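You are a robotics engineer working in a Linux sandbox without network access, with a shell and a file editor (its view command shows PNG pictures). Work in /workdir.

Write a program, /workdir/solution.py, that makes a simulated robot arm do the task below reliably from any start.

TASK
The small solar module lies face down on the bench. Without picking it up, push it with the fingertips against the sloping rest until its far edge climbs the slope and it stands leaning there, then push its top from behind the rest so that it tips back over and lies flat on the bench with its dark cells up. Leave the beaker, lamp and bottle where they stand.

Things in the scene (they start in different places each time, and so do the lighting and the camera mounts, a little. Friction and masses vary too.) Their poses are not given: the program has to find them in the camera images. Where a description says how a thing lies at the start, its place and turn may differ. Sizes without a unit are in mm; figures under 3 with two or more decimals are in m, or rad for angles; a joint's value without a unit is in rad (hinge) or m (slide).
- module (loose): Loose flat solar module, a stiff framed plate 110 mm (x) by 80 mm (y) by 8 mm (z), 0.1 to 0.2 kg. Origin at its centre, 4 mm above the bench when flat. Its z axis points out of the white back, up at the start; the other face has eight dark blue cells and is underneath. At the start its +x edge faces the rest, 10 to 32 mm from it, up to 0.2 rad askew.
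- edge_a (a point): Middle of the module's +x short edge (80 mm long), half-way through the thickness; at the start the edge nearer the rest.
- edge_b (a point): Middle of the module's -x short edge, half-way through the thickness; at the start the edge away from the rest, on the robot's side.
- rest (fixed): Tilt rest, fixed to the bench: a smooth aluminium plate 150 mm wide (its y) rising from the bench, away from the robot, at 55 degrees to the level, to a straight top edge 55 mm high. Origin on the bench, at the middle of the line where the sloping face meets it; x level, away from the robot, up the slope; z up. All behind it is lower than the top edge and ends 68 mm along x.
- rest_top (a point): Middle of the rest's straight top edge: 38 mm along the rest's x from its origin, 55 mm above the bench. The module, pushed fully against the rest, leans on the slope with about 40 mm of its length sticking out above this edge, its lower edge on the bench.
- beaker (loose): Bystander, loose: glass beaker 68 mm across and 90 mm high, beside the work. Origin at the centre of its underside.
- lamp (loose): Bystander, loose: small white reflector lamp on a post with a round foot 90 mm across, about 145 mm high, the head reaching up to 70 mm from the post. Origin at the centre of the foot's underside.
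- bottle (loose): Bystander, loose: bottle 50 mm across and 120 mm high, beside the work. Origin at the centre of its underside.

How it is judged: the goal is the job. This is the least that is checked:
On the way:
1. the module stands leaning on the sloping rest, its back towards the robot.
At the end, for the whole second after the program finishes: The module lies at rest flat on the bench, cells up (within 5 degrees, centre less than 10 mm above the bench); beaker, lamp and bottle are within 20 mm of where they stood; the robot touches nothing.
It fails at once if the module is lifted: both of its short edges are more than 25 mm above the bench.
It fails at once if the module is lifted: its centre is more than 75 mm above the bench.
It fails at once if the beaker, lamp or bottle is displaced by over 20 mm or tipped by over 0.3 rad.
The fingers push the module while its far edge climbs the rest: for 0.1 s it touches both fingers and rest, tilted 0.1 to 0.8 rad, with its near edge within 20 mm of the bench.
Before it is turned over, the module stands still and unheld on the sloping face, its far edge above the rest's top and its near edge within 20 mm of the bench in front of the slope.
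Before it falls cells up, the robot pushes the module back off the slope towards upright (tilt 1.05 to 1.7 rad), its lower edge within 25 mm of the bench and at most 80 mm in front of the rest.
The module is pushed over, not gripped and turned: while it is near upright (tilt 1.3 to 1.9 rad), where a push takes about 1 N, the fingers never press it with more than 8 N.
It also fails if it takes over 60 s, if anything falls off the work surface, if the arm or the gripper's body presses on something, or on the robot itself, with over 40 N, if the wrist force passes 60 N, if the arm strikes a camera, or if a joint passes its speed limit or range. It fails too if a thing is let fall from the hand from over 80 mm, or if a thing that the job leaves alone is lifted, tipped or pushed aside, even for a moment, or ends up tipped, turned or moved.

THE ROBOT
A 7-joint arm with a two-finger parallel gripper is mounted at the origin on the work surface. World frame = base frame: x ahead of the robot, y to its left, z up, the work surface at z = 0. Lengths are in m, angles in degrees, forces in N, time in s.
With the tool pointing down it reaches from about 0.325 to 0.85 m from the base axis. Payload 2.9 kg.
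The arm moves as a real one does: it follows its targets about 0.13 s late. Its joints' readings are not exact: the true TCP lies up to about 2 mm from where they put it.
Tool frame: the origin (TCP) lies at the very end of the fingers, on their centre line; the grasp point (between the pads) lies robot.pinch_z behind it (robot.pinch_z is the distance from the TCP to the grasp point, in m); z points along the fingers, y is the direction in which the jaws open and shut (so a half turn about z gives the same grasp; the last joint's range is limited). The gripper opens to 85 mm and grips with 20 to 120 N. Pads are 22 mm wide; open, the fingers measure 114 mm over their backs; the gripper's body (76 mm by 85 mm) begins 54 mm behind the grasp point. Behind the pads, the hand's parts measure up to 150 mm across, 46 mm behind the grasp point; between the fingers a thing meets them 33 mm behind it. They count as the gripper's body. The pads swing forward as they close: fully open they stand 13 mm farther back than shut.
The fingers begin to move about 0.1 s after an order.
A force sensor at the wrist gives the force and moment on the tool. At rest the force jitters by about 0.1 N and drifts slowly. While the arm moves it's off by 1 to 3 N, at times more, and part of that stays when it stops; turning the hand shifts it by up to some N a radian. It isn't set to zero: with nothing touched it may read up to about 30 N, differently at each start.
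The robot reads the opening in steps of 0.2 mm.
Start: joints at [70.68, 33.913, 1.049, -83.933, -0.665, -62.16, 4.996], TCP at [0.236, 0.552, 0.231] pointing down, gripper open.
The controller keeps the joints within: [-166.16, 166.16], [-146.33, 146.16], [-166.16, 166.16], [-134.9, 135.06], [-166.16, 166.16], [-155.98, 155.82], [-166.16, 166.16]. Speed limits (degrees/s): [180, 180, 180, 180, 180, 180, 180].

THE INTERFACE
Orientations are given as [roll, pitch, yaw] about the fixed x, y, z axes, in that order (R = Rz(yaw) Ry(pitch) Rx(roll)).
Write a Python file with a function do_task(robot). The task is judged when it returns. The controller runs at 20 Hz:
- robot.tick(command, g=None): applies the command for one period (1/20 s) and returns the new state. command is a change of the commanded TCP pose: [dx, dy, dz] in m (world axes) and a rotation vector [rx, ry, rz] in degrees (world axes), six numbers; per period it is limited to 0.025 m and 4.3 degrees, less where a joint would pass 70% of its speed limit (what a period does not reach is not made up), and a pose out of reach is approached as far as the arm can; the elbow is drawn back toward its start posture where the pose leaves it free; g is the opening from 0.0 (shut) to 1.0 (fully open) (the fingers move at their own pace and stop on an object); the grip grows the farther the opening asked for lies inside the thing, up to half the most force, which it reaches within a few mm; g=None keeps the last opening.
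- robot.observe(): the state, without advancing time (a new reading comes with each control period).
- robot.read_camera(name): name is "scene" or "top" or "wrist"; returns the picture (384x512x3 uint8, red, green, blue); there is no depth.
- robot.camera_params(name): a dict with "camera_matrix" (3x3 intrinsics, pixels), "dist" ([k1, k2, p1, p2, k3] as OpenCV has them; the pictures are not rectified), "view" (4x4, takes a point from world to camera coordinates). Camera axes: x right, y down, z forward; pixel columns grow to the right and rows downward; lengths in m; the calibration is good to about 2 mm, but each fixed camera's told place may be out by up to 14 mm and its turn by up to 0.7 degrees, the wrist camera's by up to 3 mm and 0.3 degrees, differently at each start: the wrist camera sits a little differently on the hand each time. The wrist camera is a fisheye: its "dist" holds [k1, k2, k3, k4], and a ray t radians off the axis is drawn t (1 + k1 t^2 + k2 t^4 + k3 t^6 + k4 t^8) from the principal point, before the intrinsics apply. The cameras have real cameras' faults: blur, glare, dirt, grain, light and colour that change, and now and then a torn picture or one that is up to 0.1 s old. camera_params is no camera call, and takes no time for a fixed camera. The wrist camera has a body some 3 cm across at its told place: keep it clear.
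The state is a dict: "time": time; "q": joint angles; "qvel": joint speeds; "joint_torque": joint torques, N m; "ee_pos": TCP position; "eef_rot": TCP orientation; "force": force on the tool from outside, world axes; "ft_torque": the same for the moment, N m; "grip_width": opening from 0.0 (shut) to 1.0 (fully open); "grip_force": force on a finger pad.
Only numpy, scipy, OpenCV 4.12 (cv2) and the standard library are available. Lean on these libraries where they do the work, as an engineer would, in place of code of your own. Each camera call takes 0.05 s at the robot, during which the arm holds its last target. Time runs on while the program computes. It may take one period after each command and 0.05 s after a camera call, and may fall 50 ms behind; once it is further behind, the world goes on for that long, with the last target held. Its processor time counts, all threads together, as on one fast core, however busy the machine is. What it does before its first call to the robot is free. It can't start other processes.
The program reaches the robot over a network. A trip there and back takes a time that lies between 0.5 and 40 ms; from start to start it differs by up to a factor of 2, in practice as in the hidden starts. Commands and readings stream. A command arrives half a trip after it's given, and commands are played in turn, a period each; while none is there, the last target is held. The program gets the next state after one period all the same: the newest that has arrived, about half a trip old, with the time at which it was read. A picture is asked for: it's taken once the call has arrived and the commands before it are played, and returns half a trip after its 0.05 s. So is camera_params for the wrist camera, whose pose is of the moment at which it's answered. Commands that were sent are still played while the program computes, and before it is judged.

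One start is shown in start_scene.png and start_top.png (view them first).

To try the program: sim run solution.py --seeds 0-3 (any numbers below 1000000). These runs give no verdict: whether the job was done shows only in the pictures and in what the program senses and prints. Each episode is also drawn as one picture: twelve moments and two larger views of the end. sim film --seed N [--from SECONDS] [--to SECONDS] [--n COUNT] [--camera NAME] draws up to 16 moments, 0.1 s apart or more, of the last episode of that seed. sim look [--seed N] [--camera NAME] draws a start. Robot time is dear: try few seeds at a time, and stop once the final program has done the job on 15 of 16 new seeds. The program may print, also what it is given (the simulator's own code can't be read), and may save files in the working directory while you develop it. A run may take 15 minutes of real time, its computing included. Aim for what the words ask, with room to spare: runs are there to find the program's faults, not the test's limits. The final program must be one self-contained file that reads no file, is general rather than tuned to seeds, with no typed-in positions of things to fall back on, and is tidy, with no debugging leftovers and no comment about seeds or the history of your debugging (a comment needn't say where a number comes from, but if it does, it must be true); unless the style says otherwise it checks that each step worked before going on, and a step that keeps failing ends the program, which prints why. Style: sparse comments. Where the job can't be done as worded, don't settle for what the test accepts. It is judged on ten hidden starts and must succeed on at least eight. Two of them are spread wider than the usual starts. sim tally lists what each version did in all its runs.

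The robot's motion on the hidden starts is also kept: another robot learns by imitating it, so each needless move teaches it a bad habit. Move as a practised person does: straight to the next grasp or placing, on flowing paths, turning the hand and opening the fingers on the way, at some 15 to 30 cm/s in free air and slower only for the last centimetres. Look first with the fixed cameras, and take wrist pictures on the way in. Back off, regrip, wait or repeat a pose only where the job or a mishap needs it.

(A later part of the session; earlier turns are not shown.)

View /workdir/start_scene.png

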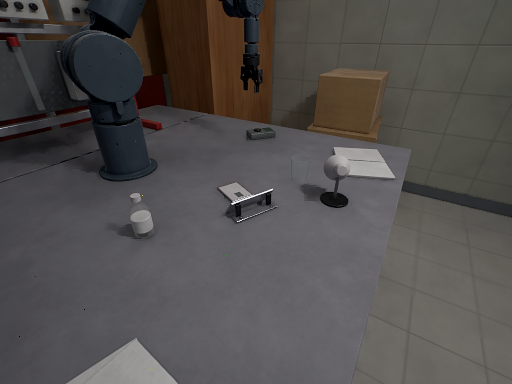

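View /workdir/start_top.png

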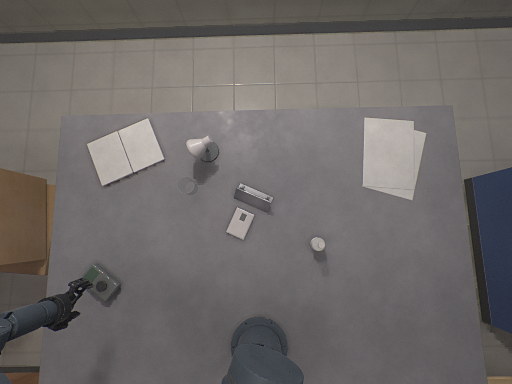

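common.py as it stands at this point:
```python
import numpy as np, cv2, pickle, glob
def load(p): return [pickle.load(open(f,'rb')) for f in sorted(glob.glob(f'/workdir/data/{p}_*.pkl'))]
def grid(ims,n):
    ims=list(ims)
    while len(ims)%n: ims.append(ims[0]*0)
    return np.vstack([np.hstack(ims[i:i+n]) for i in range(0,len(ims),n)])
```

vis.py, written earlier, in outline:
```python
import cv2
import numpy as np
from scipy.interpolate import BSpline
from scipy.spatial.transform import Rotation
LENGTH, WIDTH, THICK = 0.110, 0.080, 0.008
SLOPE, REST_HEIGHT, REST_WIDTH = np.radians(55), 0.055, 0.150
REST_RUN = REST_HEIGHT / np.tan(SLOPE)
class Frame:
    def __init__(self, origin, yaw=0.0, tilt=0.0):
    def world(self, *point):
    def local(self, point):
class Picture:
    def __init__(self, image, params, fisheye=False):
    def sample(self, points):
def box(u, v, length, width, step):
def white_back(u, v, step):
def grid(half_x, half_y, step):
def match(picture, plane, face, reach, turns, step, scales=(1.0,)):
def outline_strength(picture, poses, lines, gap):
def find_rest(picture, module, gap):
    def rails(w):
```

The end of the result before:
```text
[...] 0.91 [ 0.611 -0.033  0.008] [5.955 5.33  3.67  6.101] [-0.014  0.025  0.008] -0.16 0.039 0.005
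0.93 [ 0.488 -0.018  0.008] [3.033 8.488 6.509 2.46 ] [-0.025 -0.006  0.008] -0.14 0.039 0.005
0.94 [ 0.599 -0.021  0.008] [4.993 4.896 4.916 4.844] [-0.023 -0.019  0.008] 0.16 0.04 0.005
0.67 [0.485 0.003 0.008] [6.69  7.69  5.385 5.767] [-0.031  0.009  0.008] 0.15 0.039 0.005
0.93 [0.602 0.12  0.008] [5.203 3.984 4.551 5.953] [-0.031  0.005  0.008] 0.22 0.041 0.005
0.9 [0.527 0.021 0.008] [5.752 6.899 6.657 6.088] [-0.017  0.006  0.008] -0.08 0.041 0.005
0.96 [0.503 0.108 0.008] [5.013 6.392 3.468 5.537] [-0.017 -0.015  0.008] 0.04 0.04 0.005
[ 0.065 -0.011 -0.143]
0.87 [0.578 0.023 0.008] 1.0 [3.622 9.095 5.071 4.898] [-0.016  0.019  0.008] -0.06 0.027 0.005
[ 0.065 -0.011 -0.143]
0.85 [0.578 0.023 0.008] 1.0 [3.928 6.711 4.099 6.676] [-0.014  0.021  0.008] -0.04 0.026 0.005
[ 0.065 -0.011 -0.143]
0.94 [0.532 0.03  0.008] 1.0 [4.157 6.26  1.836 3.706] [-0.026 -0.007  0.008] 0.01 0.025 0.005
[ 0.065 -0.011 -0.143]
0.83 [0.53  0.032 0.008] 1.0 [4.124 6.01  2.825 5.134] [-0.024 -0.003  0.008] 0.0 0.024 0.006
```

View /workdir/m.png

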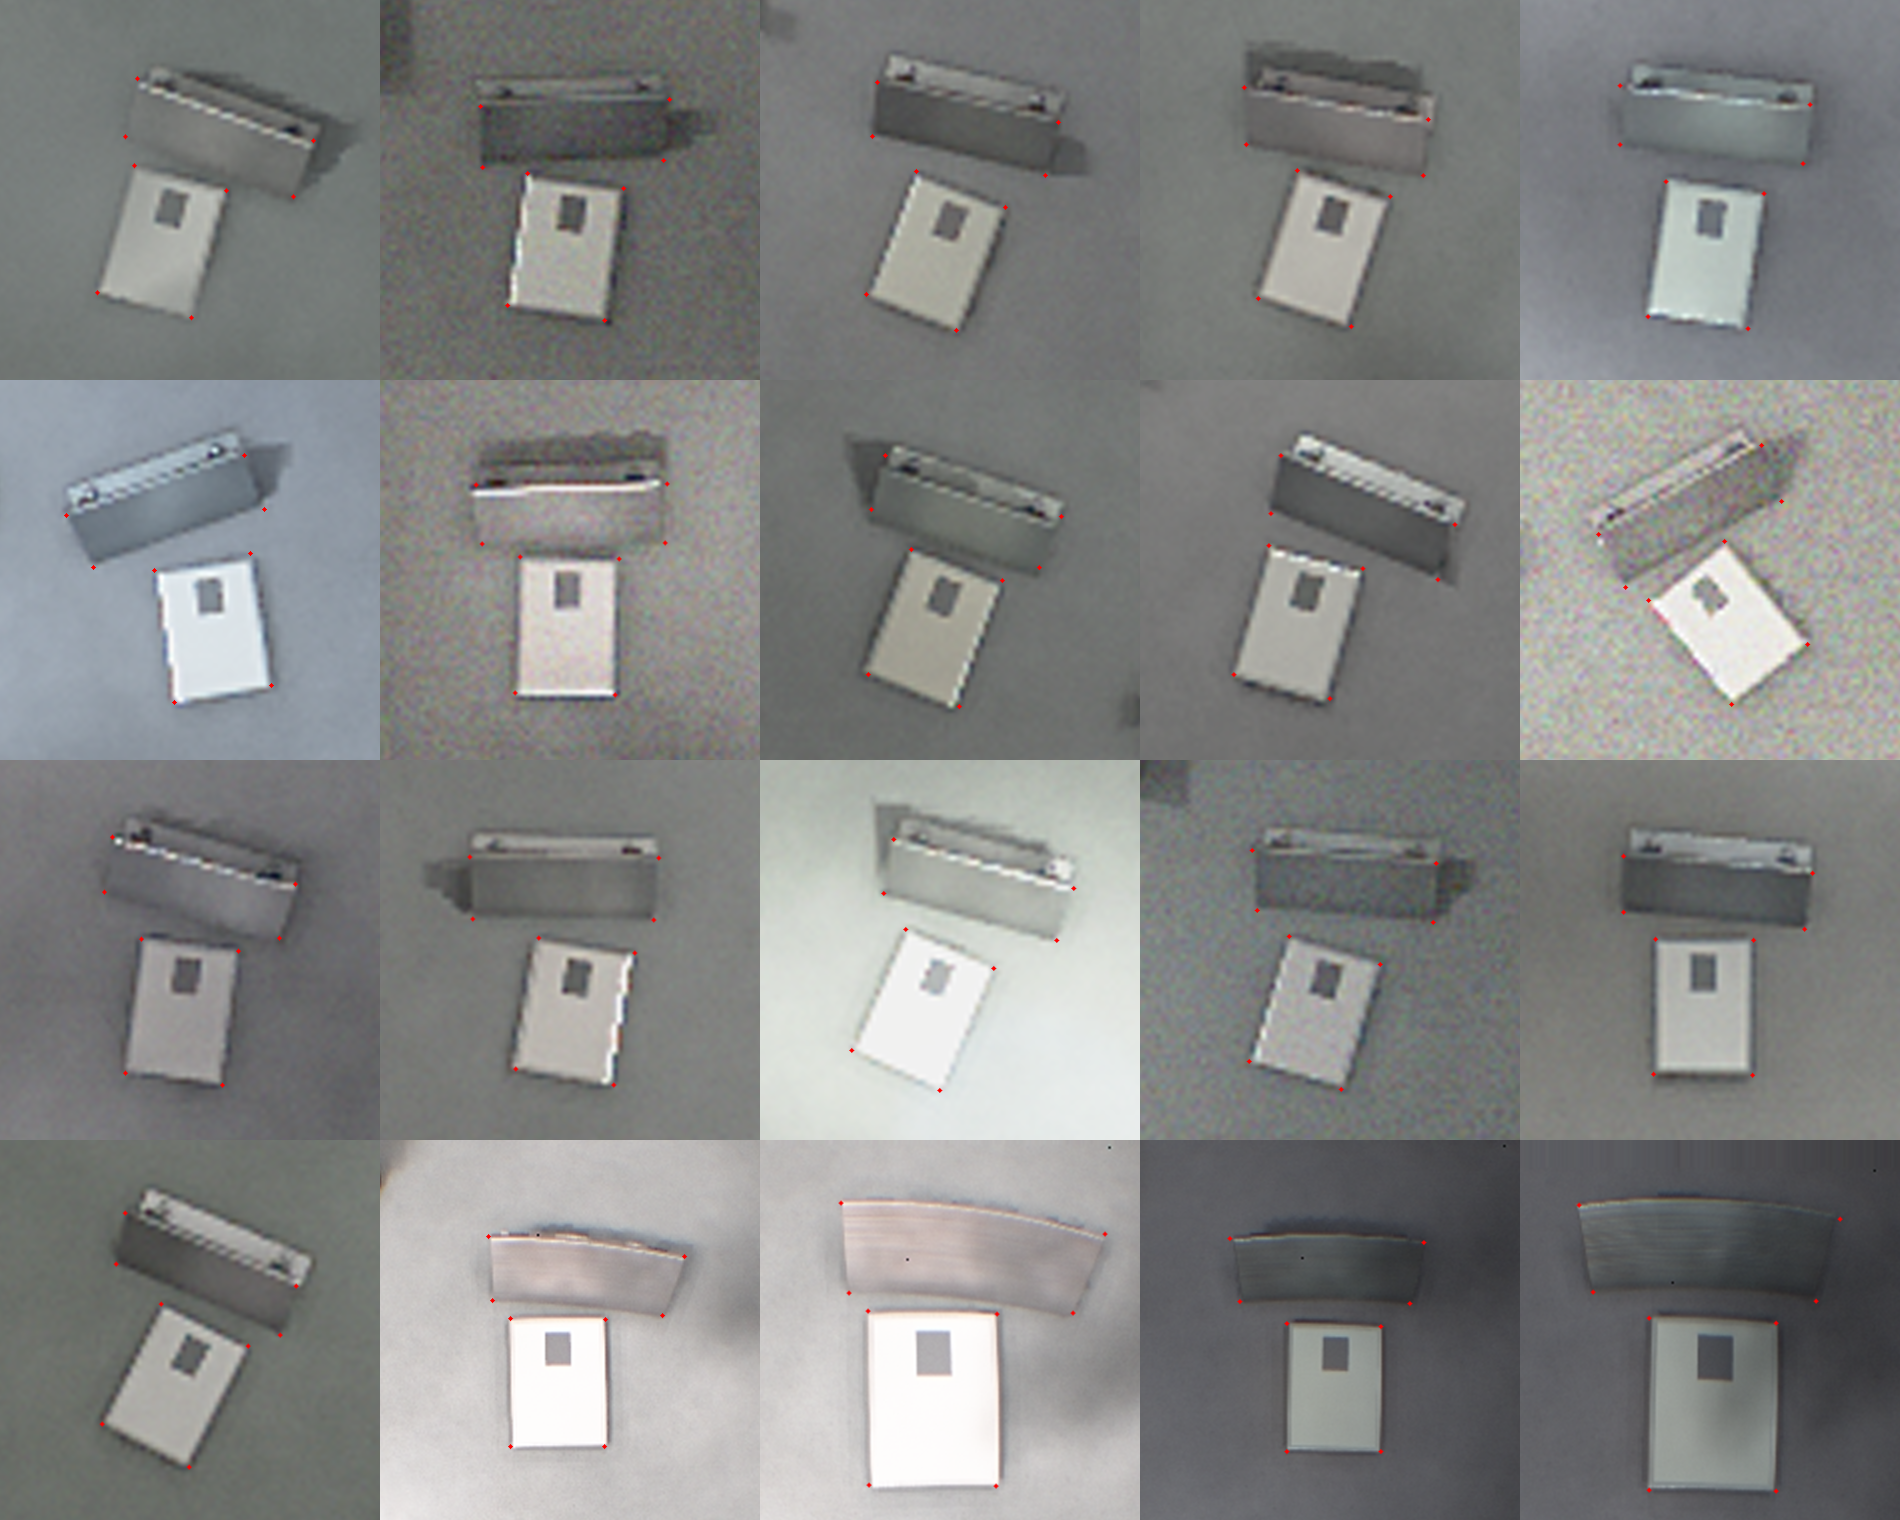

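```bash
cd /workdir; cat > mot.py <<'E'


PERIOD = 0.05
START = np.array([0.236, 0.552, 0.231])
OPENING = 0.45
PAD = 0.011
PUSH_HEIGHT = 0.0007
CREEP = 0.010


class Arm:
    def __init__(self, robot):
        self.robot = robot
        wrist = robot.camera_params("wrist")
        self.state = robot.observe()
        self.trail = [self.state]
        self.wrist = dict(wrist, view=wrist["view"] @ pose_matrix(self.state["ee_pos"], self.state["eef_rot"]))
        self.target = np.r_[START, np.radians(self.state["eef_rot"][2])]
        self.speed = 0.0

    def step(self, target):
        move = target - self.target
        self.state = self.robot.tick([*move[:3], 0, 0, np.degrees(move[3])], OPENING)
        self.trail.append(self.state)
        self.target, self.speed = target, np.linalg.norm(move[:3]) / PERIOD

    def course(self, controls, accel=0.7):
        """Targets, one a period, along a spline steered by rows of (x, y, z, yaw, speed)."""
        controls = np.vstack([np.r_[self.target, controls[0][4]], controls])
        k = min(3, len(controls) - 1)
        knots = np.r_[[0] * k, np.linspace(0, 1, len(controls) - k + 1), [1] * k]
        path = BSpline(knots, controls, k)(np.linspace(0, 1, 300))
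        ds = np.linalg.norm(np.diff(path[:, :3], axis=0), axis=1) + 1e-9
        gain = 2 * accel * np.r_[0, np.cumsum(ds)]
        v2 = path[:, 4] ** 2
        v2[0] = self.speed ** 2
        v2 = np.minimum.accumulate(v2 - gain) + gain
        v2 = np.minimum.accumulate((v2 + gain)[::-1])[::-1] - gain
        v = np.sqrt(np.maximum(v2, 1e-8))
        t = np.r_[0, np.cumsum(2 * ds / (v[1:] + v[:-1]))]
        ticks = np.linspace(0, t[-1], max(round(t[-1] / PERIOD), 1) + 1)[1:]
        return np.stack([np.interp(ticks, t, column) for column in path.T[:4]], 1)

    def glide(self, controls):
        for target in self.course(controls):
            self.step(target)

    def wrist_picture(self):
        image = self.robot.read_camera("wrist")
        self.state = self.robot.observe()
        self.trail.append(self.state)
        a, b = self.trail[-2:]
        share = np.clip(1 - PERIOD / max(b["time"] - a["time"], PERIOD), 0, 1)
        tool = pose_matrix(a["ee_pos"] + share * (b["ee_pos"] - a["ee_pos"]), b["eef_rot"])
        return Picture(image, dict(self.wrist, view=self.wrist["view"] @ np.linalg.inv(tool)), True)


def pose_matrix(position, angles):
    pose = np.eye(4)
    pose[:3, :3], pose[:3, 3] = Rotation.from_euler("xyz", angles, degrees=True).as_matrix(), position
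    return pose


def via(frame, *rows):
    return [[*frame.world(x, 0.0, z), frame.yaw, speed] for x, z, speed in rows]


def lane_for(module, rest):
    """The rest's frame, shifted along its foot to face the module, and the module's rearmost x in it."""
    y = rest.local(module.world(-LENGTH / 3, 0, 0))[1]
    rear = rest.local(module.world(-LENGTH / 2, np.array([-0.03, 0.03]), 0))[:, 0].min()
    return Frame(rest.world(0.0, y, 0.0), rest.yaw), rear


def do_task(robot):
    top = Picture(robot.read_camera("top"), robot.camera_params("top"))
    arm = Arm(robot)
    score, centre, yaw, _ = match(top, Frame([.56, 0, THICK]), white_back, (.22, .32), np.radians(np.arange(-60, 61, 3)), .003)
    module = Frame(centre, yaw)
    s, rest = find_rest(top, module, 0.004)
    note("top", top, score, s, module, rest)
    lane, rear = lane_for(module, rest)
    x0 = rear - PAD - 0.022
    above = lane.world(x0, 0.0, 0.225)
    away = (START - above) / np.linalg.norm(START - above)
    arm.glide([[*(above + 0.12 * away), lane.yaw, 0.3]] + via(lane, (x0, 0.225, 0.3), (x0, 0.17, 0.2), (x0, 0.10, 0.13)))

    pic = arm.wrist_picture()
    score, centre, turn, _ = match(pic, module, white_back, (.04, .04), np.radians(np.arange(-6, 7, 3)), .002)
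    module = Frame(centre, module.yaw + turn)
    score, centre, _, scale = match(pic, module, white_back, (.003, .003), [0], .001, np.arange(.94, 1.061, .01))
    module = Frame(centre, module.yaw)
    s, rest = find_rest(pic, module, 0.002)
    note("wrist", pic, score, s, module, rest, scale)
    lane, rear = lane_for(module, rest)
    x0, z = rear - PAD - 0.022, PUSH_HEIGHT
    home = -PAD - THICK * np.sin(SLOPE)
    arm.glide([[*arm.target[:2], 0.075, arm.target[3], 0.15]] + via(
        lane, (x0, 0.04, 0.15), (x0, 0.012, 0.08), (x0 + 0.004, z, 0.05), (x0 + 0.016, z, 0.05), (x0 + 0.035, z, 0.08),
        (home - 0.05, z, 0.10), (home - 0.02, z, 0.08), (home - 0.005, z, CREEP)))
    ahead = lane.axes[:, 0]
    for target in arm.course(via(lane, (home + 0.008, z, CREEP))):
        arm.step(target)
        if (np.median([s["force"] for s in arm.trail[-10:]], 0) - arm.state["force"]) @ ahead > 3:
            break
    shift = lane.local(arm.state["ee_pos"])[0] - home
    note("seated", None, shift, lane)
    lane = Frame(lane.world(shift, 0.0, 0.0), lane.yaw)
    arm.speed = 0.03
    arm.glide(via(lane, (home - 0.010, 0.003, 0.1), (home - 0.012, 0.03, 0.2), (home + 0.005, 0.08, 0.18)))
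    note("lean", arm.wrist_picture(), lane)
    arm.glide(via(lane, (0.01, 0.12, 0.2), (0.06, 0.128, 0.2), (0.095, 0.12, 0.15), (0.098, 0.085, 0.12), (0.094, 0.066, 0.08), (0.082, 0.065, 0.05),
                  *[(LENGTH * np.cos(a) + PAD, LENGTH * np.sin(a) - d, v) for a, d, v in
                    zip(np.radians([55, 62, 72, 84, 96, 106]), (0.022, 0.019, 0.016, 0.014, 0.012, 0.008), (.05, .06, .08, .08, .08, .08))],
                  (-0.06, 0.115, 0.15), (-0.10, 0.15, 0)))
    for _ in range(3):
        arm.step(arm.target)
    note("end", arm.wrist_picture(), lane)
E
cat > wrap.py <<'E'


import pickle, time as _time
LOG={'ticks':[],'notes':[],'pics':[]}
def note(name,pic,*a):
    f=lambda v:(v.origin,v.yaw) if isinstance(v,Frame) else v
    LOG['notes'].append((name,len(LOG['ticks']),None if pic is None else dict(image=pic.image,camera_matrix=pic.K,dist=pic.dist,view=pic.view),[f(v) for v in a]))
    np.set_printoptions(precision=4,suppress=True); print(name,*[f(v) for v in a])
class Spy:
    def __init__(s,r): s.r=r; s.p=START.copy()
    def __getattr__(s,n): return getattr(s.r,n)
    def tick(s,c,g=None):
        st=s.r.tick(c,g); s.p=s.p+np.array(c[:3]); LOG['ticks'].append((s.p,st)); return st
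    def read_camera(s,n):
        i=s.r.read_camera(n); LOG['pics'].append((n,i,len(LOG['ticks']))); return i
_do=do_task
def do_task(robot):
    try: _do(Spy(robot))
    finally:
        n=_time.time_ns(); print('log',n); pickle.dump(LOG,open(f'/workdir/data/r_{n}.pkl','wb'))
E
cat > show.py <<'E'
import sys
from common import *
from vis import Frame
np.set_printoptions(precision=1,suppress=True,linewidth=170,floatmode='fixed')
d=load('r')[int(sys.argv[1])]
o,y=[n for n in d['notes'] if n[0]=='seated'][0][3][1];F=Frame(o,y)
k0=[n for n in d['notes'] if n[0]=='wrist'][0][1]
f0=d['ticks'][k0][1]['force']
for p,s in d['ticks'][k0-3:]: print(f"{s['time']:.2f}",F.local(p)*1e3,F.local(s['ee_pos'])*1e3,(s['force']-f0)@F.axes,s['eef_rot']-[0,0,np.degrees(y)])
E
cat vis.py mot.py wrap.py > dev.py; sim run dev.py --seeds 0; python3 show.py -1
```

```text
seed 0: ran (13.54 s)
  peaks (forces smoothed over 0.04 s; joint_speed as a share of its limit): {'wrist_N': 12.26, 'joint_speed': 0.22}
  printed:
    top 0.9303222894668579 [2.1875 7.8665 5.9893 2.8323] (array([0.587, 0.021, 0.008]), np.float64(-0.2617993877991494)) (array([ 0.6512, -0.017 ,  0.    ]), np.float64(-0.34179938779914915))
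    wrist 0.8588255047798157 [3.6656 7.89   4.9366 5.7603] (array([0.5783, 0.0233, 0.008 ]), np.float64(-0.2617993877991494)) (array([ 0.6403, -0.0133,  0.    ]), np.float64(-0.33179938779914914)) 1.0
    seated 0.0025426219694806625 (array([ 0.6441, -0.0021,  0.    ]), np.float64(-0.33179938779914914))
    lean (array([ 0.6465, -0.0029,  0.    ]), np.float64(-0.33179938779914914))
    end (array([ 0.6465, -0.0029,  0.    ]), np.float64(-0.33179938779914914))
    log 1799214656996043220
seed 0 drawn, picture: /workdir/pics/film_19_0.png
1 run
2.62 [-151.8    1.2  113.8] [-149.2   -2.1  142.0] [ 0.0 -0.1  0.4] [-179.8   -0.6   -1.2]
2.67 [-151.8    1.2  106.7] [-149.0   -2.0  133.9] [0.0 0.1 0.4] [-179.9   -0.6   -1.2]
2.72 [-151.8    1.2  100.0] [-148.7   -1.9  126.3] [-0.0  0.9  0.1] [-179.8   -0.6   -1.2]
2.83 [-151.9    1.1   92.6] [-149.0   -1.9  111.4] [0.0 0.0 0.0] [-179.9   -0.5   -1.1]
2.88 [-152.3    1.1   85.1] [-149.6   -1.4  106.4] [-0.2 -0.4  0.5] [-179.9   -0.4   -1.0]
2.92 [-153.0    1.0   77.6] [-149.0   -0.2  101.5] [0.8 0.4 1.7] [-179.8   -0.5   -0.9]
2.98 [-153.9    0.9   70.2] [-148.9    0.7   94.5] [0.6 0.2 1.4] [-179.8   -0.5   -0.8]
3.02 [-155.0    0.7   62.8] [-150.0    0.8   86.3] [ 0.3 -0.2  1.4] [-179.8   -0.5   -0.7]
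3.08 [-156.2    0.6   55.5] [-151.3    0.6   78.3] [-0.1  0.7  1.0] [-179.9   -0.4   -0.7]
3.12 [-157.5    0.4   48.4] [-152.5    0.2   70.5] [0.1 0.3 0.4] [-179.9   -0.3   -0.6]
3.17 [-158.7    0.2   41.6] [-153.7   -0.2   62.9] [-0.1 -0.1  0.2] [-179.9   -0.3   -0.5]
3.23 [-159.5    0.1   35.0] [-154.9   -0.4   55.7] [ 0.2 -0.4  0.8] [-180.0   -0.3   -0.5]
3.27 [-160.0    0.1   28.8] [-156.0   -0.5   48.7] [0.1 0.2 0.9] [-180.0   -0.3   -0.4]
3.33 [-160.2    0.0   23.2] [-157.0   -0.6   42.0] [ 0.5 -0.2  0.5] [-180.0   -0.3   -0.3]
3.38 [-160.1    0.0   18.1] [-157.7   -0.7   35.6] [-0.3 -0.4  0.5] [-180.0   -0.3   -0.2]
3.42 [-159.7    0.0   13.6] [-158.2   -0.5   29.3] [-0.2  0.0  0.9] [-180.0   -0.2   -0.2]
3.48 [-159.0   -0.0    9.7] [-158.7   -0.4   23.3] [-0.1  0.4  0.4] [-180.0   -0.2   -0.1]
3.52 [-158.0   -0.0    6.4] [-159.0   -0.4   17.9] [ 0.2  0.4 -0.0] [-180.0   -0.1   -0.1]
3.58 [-156.4   -0.0    3.8] [-158.9   -0.3   13.1] [0.1 0.1 0.3] [-180.0   -0.0   -0.2]
3.62 [-154.2   -0.0    2.0] [-159.0   -0.4    8.9] [0.1 0.2 0.0] [-180.0    0.0   -0.2]
3.67 [-151.8   -0.0    1.2] [-159.5   -1.0    5.3] [-0.2  0.2  0.3] [180.0   0.2  -0.3]
3.73 [-149.2   -0.0    0.8] [-160.3   -2.1    2.3] [-0.7  0.2  0.2] [179.9   0.4  -0.4]
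3.77 [-146.6   -0.0    0.7] [-159.7   -3.3    0.4] [-1.5 -0.8  0.0] [179.8   0.6  -0.3]
3.83 [-143.9    0.0    0.7] [-155.4   -2.9   -0.1] [ 0.1 -0.0  0.3] [179.9   0.3  -0.2]
3.88 [-141.1    0.0    0.7] [-150.0   -1.7    0.2] [0.2 0.4 0.8] [180.0   0.0  -0.1]
3.92 [-138.1   -0.0    0.7] [-144.5   -0.4    0.7] [-0.1  0.5  0.5] [-179.9   -0.3   -0.1]
3.98 [-135.0    0.0    0.7] [-140.0    0.4    1.1] [0.6 0.3 0.7] [-179.8   -0.5   -0.1]
4.03 [-131.7    0.0    0.7] [-137.4    0.4    1.4] [-0.1  0.5  0.9] [-179.8   -0.5   -0.1]
4.08 [-128.2    0.0    0.7] [-135.5    0.1    1.3] [-1.5  0.4  1.4] [-179.9   -0.3   -0.1]
4.12 [-124.5    0.0    0.7] [-133.0   -0.0    1.2] [-1.3  0.0  1.2] [-179.9   -0.2   -0.1]
4.17 [-120.7    0.0    0.7] [-129.8    0.0    1.1] [-1.2  0.3  1.5] [-179.9   -0.1   -0.0]
4.22 [-116.8    0.0    0.7] [-126.2   -0.0    1.0] [-0.9  0.2  1.5] [-179.9   -0.1   -0.0]
4.28 [-112.7    0.0    0.7] [-122.6   -0.1    0.9] [-1.0  0.5  1.7] [-180.0   -0.1   -0.0]
4.33 [-108.5   -0.0    0.7] [-119.0   -0.2    0.8] [-3.0  1.2  2.1] [-180.0   -0.0   -0.0]
4.38 [-104.3   -0.0    0.7] [-117.3   -0.6    0.5] [-11.3   1.3   8.7] [180.0   0.3  -0.1]
4.42 [-99.9  -0.0   0.7] [-114.4   -0.8    0.3] [-10.0   0.2   7.2] [179.9   0.4  -0.1]
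4.47 [-95.5  -0.0   0.7] [-109.3   -0.8    0.3] [-5.2  0.7  3.0] [179.9   0.3  -0.1]
4.53 [-91.0   0.0   0.7] [-103.3   -0.6    0.4] [-1.3  0.8 -0.1] [180.0   0.1  -0.1]
4.58 [-86.4   0.0   0.7] [-98.1  -0.5   0.6] [-1.3  0.3 -0.4] [180.0  -0.0  -0.1]
4.62 [-81.8  -0.0   0.7] [-93.6  -0.4   0.6] [-1.0  0.0 -0.2] [180.0  -0.0  -0.1]
4.67 [-77.2  -0.0   0.7] [-89.2  -0.5   0.6] [-1.3 -0.1 -0.4] [180.0   0.0  -0.1]
4.72 [-72.6  -0.0   0.7] [-84.6  -0.5   0.6] [-0.9  0.3  0.1] [180.0   0.0  -0.1]
4.78 [-68.0   0.0   0.7] [-80.0  -0.5   0.6] [-1.3 -0.4 -0.1] [180.0   0.0  -0.1]
4.83 [-63.4  -0.0   0.7] [-75.3  -0.4   0.7] [-1.0  0.3 -0.5] [180.0   0.0  -0.0]
4.88 [-58.9  -0.0   0.7] [-70.7  -0.5   0.7] [-0.9 -0.1 -0.1] [180.0   0.0  -0.0]
4.92 [-54.5  -0.0   0.7] [-66.0  -0.4   0.8] [-0.5  0.3  0.3] [180.0  -0.0  -0.0]
4.97 [-50.2   0.0   0.7] [-61.4  -0.4   0.8] [-0.5 -0.1  0.1] [180.0  -0.0  -0.0]
5.03 [-46.2   0.0   0.7] [-57.0  -0.4   0.8] [-0.5  0.2  0.0] [180.0  -0.0  -0.0]
5.08 [-42.5  -0.0   0.7] [-52.7  -0.5   0.8] [-0.5 -0.1 -0.3] [180.0   0.0  -0.0]
5.12 [-39.0  -0.0   0.7] [-48.7  -0.5   0.7] [-1.3 -0.1 -0.1] [180.0   0.0  -0.0]
5.17 [-35.9  -0.0   0.7] [-44.8  -0.5   0.7] [-0.6 -0.5 -0.1] [180.0   0.0  -0.1]
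5.22 [-33.2  -0.0   0.7] [-41.2  -0.5   0.6] [-0.2  0.0  0.1] [180.0   0.0  -0.0]
5.28 [-30.9  -0.0   0.7] [-38.0  -0.5   0.6] [-0.5 -0.1 -0.0] [180.0   0.0  -0.0]
5.33 [-28.9  -0.0   0.7] [-35.1  -0.5   0.6] [-0.6  0.3 -0.4] [180.0   0.0  -0.0]
5.38 [-27.2  -0.0   0.7] [-32.6  -0.5   0.6] [-1.1  0.4  1.0] [180.0   0.0  -0.0]
5.42 [-25.9  -0.0   0.7] [-30.5  -0.5   0.7] [-1.3  0.1  0.8] [180.0   0.0  -0.1]
5.47 [-24.8  -0.0   0.7] [-28.7  -0.5   0.7] [-1.2  0.2  0.9] [180.0   0.0  -0.0]
5.53 [-23.9  -0.0   0.7] [-27.1  -0.4   0.8] [-1.1 -0.1  0.9] [180.0   0.0  -0.0]
5.58 [-23.2  -0.0   0.7] [-25.8  -0.4   0.9] [-1.2  0.2  0.7] [180.0   0.0  -0.0]
5.62 [-22.6  -0.0   0.7] [-24.8  -0.4   0.9] [-1.4  0.3  0.9] [180.0   0.0  -0.0]
5.67 [-22.0  -0.0   0.7] [-23.9  -0.3   1.0] [-1.0  0.3  1.0] [180.0   0.0  -0.0]
5.72 [-21.5  -0.0   0.7] [-23.3  -0.3   1.0] [-1.0  0.1  0.9] [180.0   0.0  -0.0]
5.78 [-21.0  -0.0   0.7] [-22.7  -0.3   1.0] [-1.1  0.1  1.0] [180.0   0.0  -0.0]
5.83 [-20.5  -0.0   0.7] [-22.1  -0.3   1.0] [-1.2  0.1  0.7] [180.0   0.0  -0.0]
5.88 [-20.0  -0.0   0.7] [-21.6  -0.3   1.1] [-1.1  0.1  0.8] [180.0   0.0  -0.0]
5.92 [-19.5  -0.0   0.7] [-21.1  -0.2   1.1] [-1.1  0.3  0.9] [180.0   0.0  -0.0]
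5.97 [-19.0  -0.0   0.7] [-20.5  -0.2   1.1] [-1.2  0.2  0.9] [180.0   0.0  -0.0]
6.03 [-18.5  -0.0   0.7] [-20.0  -0.3   1.0] [-1.2  0.4  0.8] [180.0   0.0  -0.0]
6.08 [-18.1  -0.0   0.7] [-19.5  -0.3   1.0] [-1.3  0.3  0.8] [180.0   0.0  -0.0]
6.12 [-17.6   0.0   0.7] [-19.0  -0.3   1.0] [-1.3  0.4  0.6] [180.0   0.0  -0.0]
6.17 [-17.1  -0.0   0.7] [-18.5  -0.3   1.0] [-1.3  0.3  0.8] [180.0   0.0  -0.0]
6.22 [-16.6  -0.0   0.7] [-18.0  -0.3   1.0] [-1.3  0.0  0.5] [180.0   0.0  -0.0]
6.28 [-16.1  -0.0   0.7] [-17.5  -0.3   1.0] [-1.3  0.2  0.7] [180.0   0.0  -0.0]
6.33 [-15.6  -0.0   0.7] [-17.0  -0.3   1.0] [-1.3  0.0  0.8] [180.0   0.0  -0.0]
6.38 [-15.1  -0.0   0.7] [-16.5  -0.4   1.0] [-1.1  0.4  0.5] [180.0   0.0  -0.0]
6.42 [-14.6  -0.0   0.7] [-16.0  -0.4   0.9] [-1.4  0.1  0.4] [180.0   0.0  -0.0]
6.47 [-14.1  -0.0   0.7] [-15.5  -0.4   1.0] [-1.5  0.4  0.9] [180.0   0.0  -0.0]
6.53 [-13.6  -0.0   0.7] [-15.1  -0.3   1.0] [-2.5  0.3  0.9] [180.0   0.0  -0.0]
6.58 [-13.1  -0.0   0.7] [-15.1  -0.4   0.9] [-3.8  0.4  2.7] [180.0   0.1  -0.0]
6.62 [-12.6  -0.0   0.7] [-15.0  -0.4   0.8] [-5.4  0.6  4.0] [180.0   0.1  -0.0]
6.67 [-14.8  -0.0   1.4] [-15.0  -0.4   0.8] [-7.2  0.8  6.0] [180.0   0.2  -0.0]
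6.72 [-17.9  -0.0   3.9] [-15.0  -0.4   0.8] [-7.6  1.1  7.1] [180.0   0.2  -0.1]
6.78 [-20.5   0.0   8.8] [-15.0  -0.3   0.8] [-7.2 -0.4  6.5] [180.0   0.2  -0.1]
6.83 [-21.9   0.0  14.9] [-15.0  -0.4   0.7] [-3.8  1.0  6.9] [180.0   0.2  -0.1]
6.88 [-22.3   0.0  21.7] [-16.4  -1.2   1.4] [0.8 0.4 0.2] [179.9   0.2  -0.2]
6.92 [-22.0  -0.0  29.3] [-18.9  -2.4   4.3] [-0.8 -0.1 -0.9] [179.9   0.3  -0.2]
6.97 [-21.1  -0.0  37.3] [-20.7  -3.0  10.8] [-0.4  0.1 -0.2] [179.9   0.4  -0.3]
7.03 [-19.6  -0.0  45.6] [-21.3  -2.9  19.7] [-0.5 -0.3  0.1] [179.9   0.4  -0.3]
7.08 [-17.7  -0.0  54.2] [-20.3  -2.5  29.9] [0.7 0.5 1.3] [-180.0    0.2   -0.3]
7.12 [-15.4  -0.0  62.8] [-20.5  -2.9  39.7] [-0.2  0.2  1.8] [-180.0    0.2   -0.3]
7.17 [-12.8   0.0  71.5] [-21.3  -3.6  48.4] [-1.3  0.1  0.9] [179.9   0.3  -0.2]
7.22 [-10.0  -0.0  80.0] [-20.4  -3.7  57.1] [-0.6  0.3  0.3] [179.8   0.4  -0.2]
7.33 [-5.0  0.0 88.3] [-14.7  -0.8  75.6] [0.6 0.4 2.0] [179.8   0.1   0.1]
7.38 [ 0.8 -0.0 96.4] [-12.4   0.7  81.0] [-0.2  0.6  1.5] [179.9  -0.0   0.2]
7.43 [  7.4  -0.0 103.9] [-10.4   1.2  85.3] [-0.8  0.9 -0.1] [179.9   0.2   0.2]
7.48 [ 14.7  -0.0 110.6] [-6.9  0.7 91.0] [-1.2  0.5 -0.3] [179.8   0.4   0.2]
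7.53 [ 22.9  -0.0 116.2] [-0.9  0.5 98.2] [-0.6  0.5  0.5] [179.8   0.4   0.2]
7.58 [ 31.9  -0.0 120.4] [  6.5   0.6 105.5] [0.2 0.4 0.5] [179.8   0.3   0.2]
7.63 [ 41.4  -0.0 123.1] [ 14.6   0.9 112.6] [-0.7  0.1 -0.1] [179.9   0.2   0.2]
7.68 [ 51.0  -0.0 124.4] [ 24.0   1.3 120.7] [-1.6 -0.2  0.7] [180.0  -0.1   0.2]
7.73 [ 60.6  -0.0 124.8] [ 35.2   1.9 128.8] [-0.4  0.9  2.9] [-179.9   -0.5    0.2]
7.78 [ 69.8  -0.0 124.4] [ 45.8   2.1 133.4] [0.4 0.8 2.3] [-179.9   -0.7    0.2]
7.83 [ 78.6  -0.0 123.0] [ 55.1   2.1 134.5] [0.0 0.6 1.7] [-179.9   -0.7    0.2]
7.88 [ 86.5  -0.0 120.0] [ 64.0   1.9 134.1] [-0.0  0.4  1.9] [-179.9   -0.6    0.2]
7.93 [ 92.6  -0.0 115.1] [ 72.7   1.8 132.5] [-0.1  1.1  1.8] [-179.9   -0.5    0.2]
7.98 [ 96.3  -0.0 108.7] [ 80.9   1.6 129.6] [ 0.1 -0.1  1.5] [-179.9   -0.5    0.2]
8.03 [ 98.3  -0.0 102.1] [ 87.9   1.4 125.3] [ 0.9 -0.1  1.3] [-180.0   -0.5    0.1]
8.08 [99.2  0.0 95.6] [ 93.0   1.1 119.4] [1.1 0.6 1.6] [-180.0   -0.5    0.1]
8.13 [99.4 -0.0 89.4] [ 95.1   0.6 112.3] [1.1 0.0 1.0] [180.0  -0.2   0.1]
8.18 [99.2  0.0 83.6] [ 94.4  -0.3 104.4] [0.5 0.6 1.0] [179.8   0.2   0.1]
8.23 [98.6 -0.0 78.2] [93.2 -1.0 96.4] [-1.3 -0.3  0.6] [179.7   0.6   0.1]
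8.28 [97.5  0.0 73.4] [95.3 -0.4 89.5] [ 0.2  0.4 -0.4] [179.8   0.4   0.0]
8.33 [95.6  0.0 69.5] [98.1  0.6 84.5] [ 0.5 -0.6  0.5] [179.9   0.0   0.0]
8.38 [92.7  0.0 66.9] [100.0   1.2  80.4] [1.1 0.3 1.5] [-179.9   -0.2   -0.0]
8.43 [89.5  0.0 65.8] [98.7  1.3 75.7] [ 0.6 -0.2  1.0] [-179.9   -0.3   -0.0]
8.48 [86.5  0.0 65.6] [95.5  0.9 70.8] [0.1 0.2 0.6] [-179.9   -0.1    0.0]
8.53 [83.8  0.0 65.9] [91.9  0.1 66.9] [0.0 0.7 0.6] [-179.9    0.1    0.0]
8.58 [81.3  0.0 66.5] [88.1 -1.4 62.9] [0.3 0.8 0.4] [180.0   0.3   0.0]
8.63 [79.0  0.0 67.5] [83.8 -3.9 59.4] [ 0.3 -1.0 -1.2] [179.7   0.5  -0.0]
8.68 [76.8 -0.0 68.8] [80.3 -5.2 58.5] [-0.4 -0.7 -1.2] [179.7   0.7  -0.1]
8.73 [74.6  0.0 70.2] [78.4 -4.7 60.6] [0.3 0.1 0.4] [179.7   0.6  -0.2]
8.78 [72.5 -0.0 71.8] [77.1 -3.6 63.8] [0.7 0.5 0.5] [179.8   0.4  -0.1]
8.83 [70.4 -0.0 73.5] [75.8 -2.4 67.3] [-0.0  0.3  0.4] [179.9   0.2  -0.1]
8.88 [68.1  0.0 75.3] [74.3 -1.5 70.6] [0.3 0.2 0.6] [179.9   0.0  -0.0]
8.93 [65.8 -0.0 77.0] [72.4 -1.0 73.3] [-0.2 -0.0  1.0] [180.0  -0.1  -0.0]
8.98 [63.3 -0.0 78.8] [70.1 -0.7 75.4] [ 0.3 -0.1  1.1] [180.0  -0.1  -0.0]
9.03 [60.6  0.0 80.6] [67.6 -0.5 77.1] [ 0.4 -0.2  1.2] [180.0  -0.1  -0.0]
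9.08 [57.8 -0.0 82.3] [64.9 -0.5 78.7] [-0.0 -0.3  0.9] [180.0  -0.1  -0.0]
9.13 [54.8 -0.0 84.0] [62.1 -0.4 80.2] [0.4 0.1 0.9] [180.0  -0.0  -0.0]
9.18 [51.6 -0.0 85.7] [59.2 -0.4 81.7] [0.3 0.0 0.7] [180.0  -0.0  -0.0]
9.23 [48.2 -0.0 87.3] [56.3 -0.3 83.4] [0.1 0.2 0.4] [180.0  -0.0  -0.0]
9.28 [44.7  0.0 88.8] [53.2 -0.3 85.1] [0.5 0.2 0.7] [180.0  -0.0  -0.0]
9.33 [41.1  0.0 90.2] [49.9 -0.3 86.9] [0.5 0.3 0.5] [180.0  -0.0  -0.0]
9.38 [37.3 -0.0 91.5] [46.5 -0.2 88.5] [0.3 0.2 0.7] [180.0  -0.0  -0.0]
9.43 [33.5  0.0 92.6] [43.0 -0.2 90.1] [0.2 0.3 1.1] [-180.0   -0.0   -0.0]
9.48 [29.7  0.0 93.6] [39.3 -0.2 91.5] [0.2 0.1 1.0] [-180.0   -0.0   -0.0]
9.53 [25.8 -0.0 94.4] [35.6 -0.2 92.7] [0.5 0.2 0.5] [-180.0   -0.0   -0.0]
9.58 [21.8  0.0 95.2] [31.7 -0.2 93.8] [0.3 0.2 0.9] [-180.0   -0.0   -0.0]
9.63 [17.9  0.0 95.8] [27.9 -0.2 94.7] [0.7 0.2 0.9] [-180.0   -0.0   -0.0]
9.68 [13.9 -0.0 96.2] [23.9 -0.2 95.5] [0.4 0.1 1.0] [-180.0   -0.0   -0.0]
9.73 [ 9.9  0.0 96.6] [20.0 -0.2 96.1] [0.1 0.2 0.7] [-180.0   -0.0   -0.0]
9.78 [ 6.0 -0.0 96.9] [16.0 -0.2 96.6] [0.1 0.2 0.8] [-180.0   -0.0   -0.0]
9.83 [ 2.0 -0.0 97.2] [12.0 -0.2 97.0] [0.1 0.3 1.0] [-180.0   -0.0   -0.0]
9.88 [-2.0  0.0 97.4] [ 8.0 -0.2 97.3] [-0.0 -0.1  0.6] [-180.0   -0.0   -0.0]
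9.93 [-6.0  0.0 97.8] [ 4.0 -0.2 97.5] [-0.4  0.3  0.5] [-180.0   -0.0   -0.0]
9.98 [-10.1   0.0  98.4] [ 0.0 -0.2 97.8] [-0.4  0.3  0.4] [-180.0   -0.0   -0.0]
10.03 [-14.2  -0.0  99.3] [-4.0 -0.2 98.0] [0.0 0.9 0.1] [-180.0   -0.0   -0.0]
10.08 [-18.5  -0.0 100.4] [-8.1 -0.3 98.4] [0.2 0.6 0.6] [180.0   0.0  -0.0]
10.13 [-23.0  -0.0 101.7] [-12.3  -0.3  99.0] [ 0.4  0.4 -0.0] [180.0   0.0  -0.0]
10.18 [-27.7  -0.0 103.3] [-16.5  -0.3 100.0] [-0.0  0.5  0.4] [180.0   0.0  -0.0]
10.23 [-32.6  -0.0 105.2] [-20.9  -0.3 101.2] [-0.4  0.3  0.6] [180.0   0.0  -0.0]
10.28 [-37.6   0.0 107.5] [-25.4  -0.3 102.8] [0.1 0.0 0.5] [180.0   0.0  -0.0]
10.33 [-42.7  -0.0 110.0] [-30.2  -0.3 104.6] [0.4 0.2 0.2] [180.0   0.0  -0.0]
10.38 [-47.6  -0.0 112.8] [-35.1  -0.3 106.8] [-0.0  0.1  0.4] [180.0   0.0  -0.0]
10.43 [-52.4  -0.0 115.6] [-40.1  -0.3 109.3] [0.3 0.3 0.6] [180.0  -0.0  -0.0]
10.48 [-56.9  -0.0 118.5] [-45.1  -0.2 112.0] [0.4 0.3 0.8] [-180.0   -0.0   -0.0]
10.53 [-61.2   0.0 121.4] [-49.9  -0.2 115.0] [0.3 0.1 0.9] [-180.0   -0.0   -0.0]
10.58 [-65.1   0.0 124.1] [-54.4  -0.1 118.1] [-0.0  0.1  1.0] [-180.0   -0.1   -0.0]
10.63 [-68.7   0.0 126.7] [-58.7  -0.1 121.0] [ 0.6 -0.3  0.9] [-180.0   -0.1   -0.0]
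10.68 [-72.0  -0.0 129.2] [-62.7  -0.0 123.9] [0.3 0.3 1.4] [-180.0   -0.1   -0.0]
10.73 [-75.0  -0.0 131.4] [-66.5  -0.0 126.6] [ 0.2 -0.0  0.8] [-180.0   -0.1   -0.0]
10.78 [-77.6  -0.0 133.5] [-69.9  -0.1 129.0] [-0.4 -0.4  0.9] [-180.0   -0.1   -0.0]
10.83 [-80.0  -0.0 135.4] [-73.0  -0.1 131.3] [-0.2 -0.1  0.7] [-180.0   -0.1   -0.0]
10.88 [-82.1  -0.0 137.0] [-75.8  -0.0 133.3] [-0.1  0.1  1.1] [-180.0   -0.1   -0.0]
10.93 [-84.0  -0.0 138.6] [-78.2  -0.0 135.1] [ 0.2 -0.1  0.5] [-180.0   -0.1   -0.0]
10.98 [-85.6  -0.0 139.9] [-80.3   0.0 136.8] [0.3 0.2 0.7] [-179.9   -0.1   -0.0]
11.03 [-87.1  -0.0 141.2] [-82.2   0.0 138.3] [ 0.1 -0.1  0.9] [-179.9   -0.1   -0.0]
11.08 [-88.5  -0.0 142.3] [-83.8   0.1 139.6] [ 0.1 -0.1  0.4] [-179.9   -0.2   -0.0]
11.13 [-89.4  -0.0 143.1] [-85.3   0.1 140.8] [ 0.1 -0.2  0.8] [-179.9   -0.2   -0.0]
11.18 [-90.4  -0.0 143.9] [-86.5   0.2 141.9] [-0.2  0.2  0.4] [-179.9   -0.2   -0.0]
11.23 [-91.3  -0.0 144.7] [-87.5   0.3 142.9] [-0.2  0.5  0.8] [-179.9   -0.2   -0.0]
11.28 [-92.2  -0.0 145.5] [-88.4   0.3 143.7] [-0.1  0.0  0.7] [-179.9   -0.2   -0.0]
11.33 [-92.9  -0.0 146.0] [-89.3   0.4 144.5] [-0.2  0.0  0.6] [-179.9   -0.2   -0.0]
11.38 [-93.2  -0.0 146.3] [-90.1   0.4 145.2] [-0.2 -0.0  0.7] [-179.9   -0.3   -0.0]
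11.43 [-93.5  -0.0 146.6] [-90.8   0.5 145.9] [-0.0  0.3  0.6] [-179.9   -0.3   -0.0]
11.48 [-93.9  -0.0 146.9] [-91.2   0.6 146.4] [-0.1  0.3  0.6] [-179.9   -0.3   -0.0]
11.53 [-94.2  -0.0 147.2] [-91.5   0.6 146.8] [-0.0  0.1  1.0] [-179.9   -0.3   -0.0]
11.58 [-94.5  -0.0 147.5] [-92.1   0.4 147.1] [0.2 0.3 0.7] [-179.9   -0.3   -0.0]
11.63 [-94.8  -0.0 147.7] [-93.2   0.1 147.2] [-0.2 -0.1  1.2] [-179.9   -0.1   -0.0]
11.68 [-95.2  -0.0 148.0] [-93.9  -0.1 147.4] [0.1 0.2 1.0] [-180.0   -0.1   -0.0]
11.73 [-95.5  -0.0 148.3] [-94.3  -0.1 147.7] [0.4 0.2 0.8] [-180.0   -0.1   -0.0]
11.78 [-95.8  -0.0 148.6] [-94.7  -0.2 148.0] [0.4 0.2 0.8] [-180.0   -0.1   -0.0]
11.83 [-96.2  -0.0 148.9] [-95.1  -0.2 148.3] [0.1 0.1 0.6] [-180.0   -0.0   -0.0]
11.88 [-96.5  -0.0 149.2] [-95.5  -0.2 148.6] [0.1 0.0 0.6] [-180.0   -0.0   -0.0]
11.93 [-96.8  -0.0 149.4] [-95.9  -0.2 148.9] [0.5 0.2 0.7] [-180.0   -0.0   -0.0]
11.98 [-97.1  -0.0 149.7] [-96.3  -0.2 149.3] [0.3 0.3 0.8] [-180.0   -0.0   -0.0]
12.03 [-97.5  -0.0 150.0] [-96.6  -0.2 149.6] [0.2 0.0 0.6] [-180.0   -0.0   -0.0]
12.08 [-97.5  -0.0 150.0] [-97.0  -0.3 149.9] [0.2 0.2 0.7] [-180.0   -0.0   -0.0]
12.13 [-97.5  -0.0 150.0] [-97.3  -0.2 150.1] [0.0 0.2 0.5] [-180.0   -0.0   -0.0]
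12.18 [-97.5  -0.0 150.0] [-97.4  -0.2 150.4] [0.1 0.3 0.8] [-180.0   -0.0   -0.0]
```

```bash
cd /workdir; sim film --seed 0 --from 3.9 --to 11 --n 16; python3 -c "
from common import *
d=load('r')[-1]
cv2.imwrite('m.png',grid([p[1][...,::-1] for p in d['pics']],2))"
```

View /workdir/pics/film_19_0.png

View /workdir/m.png

```text
picture: /workdir/pics/part_0_0.png
```

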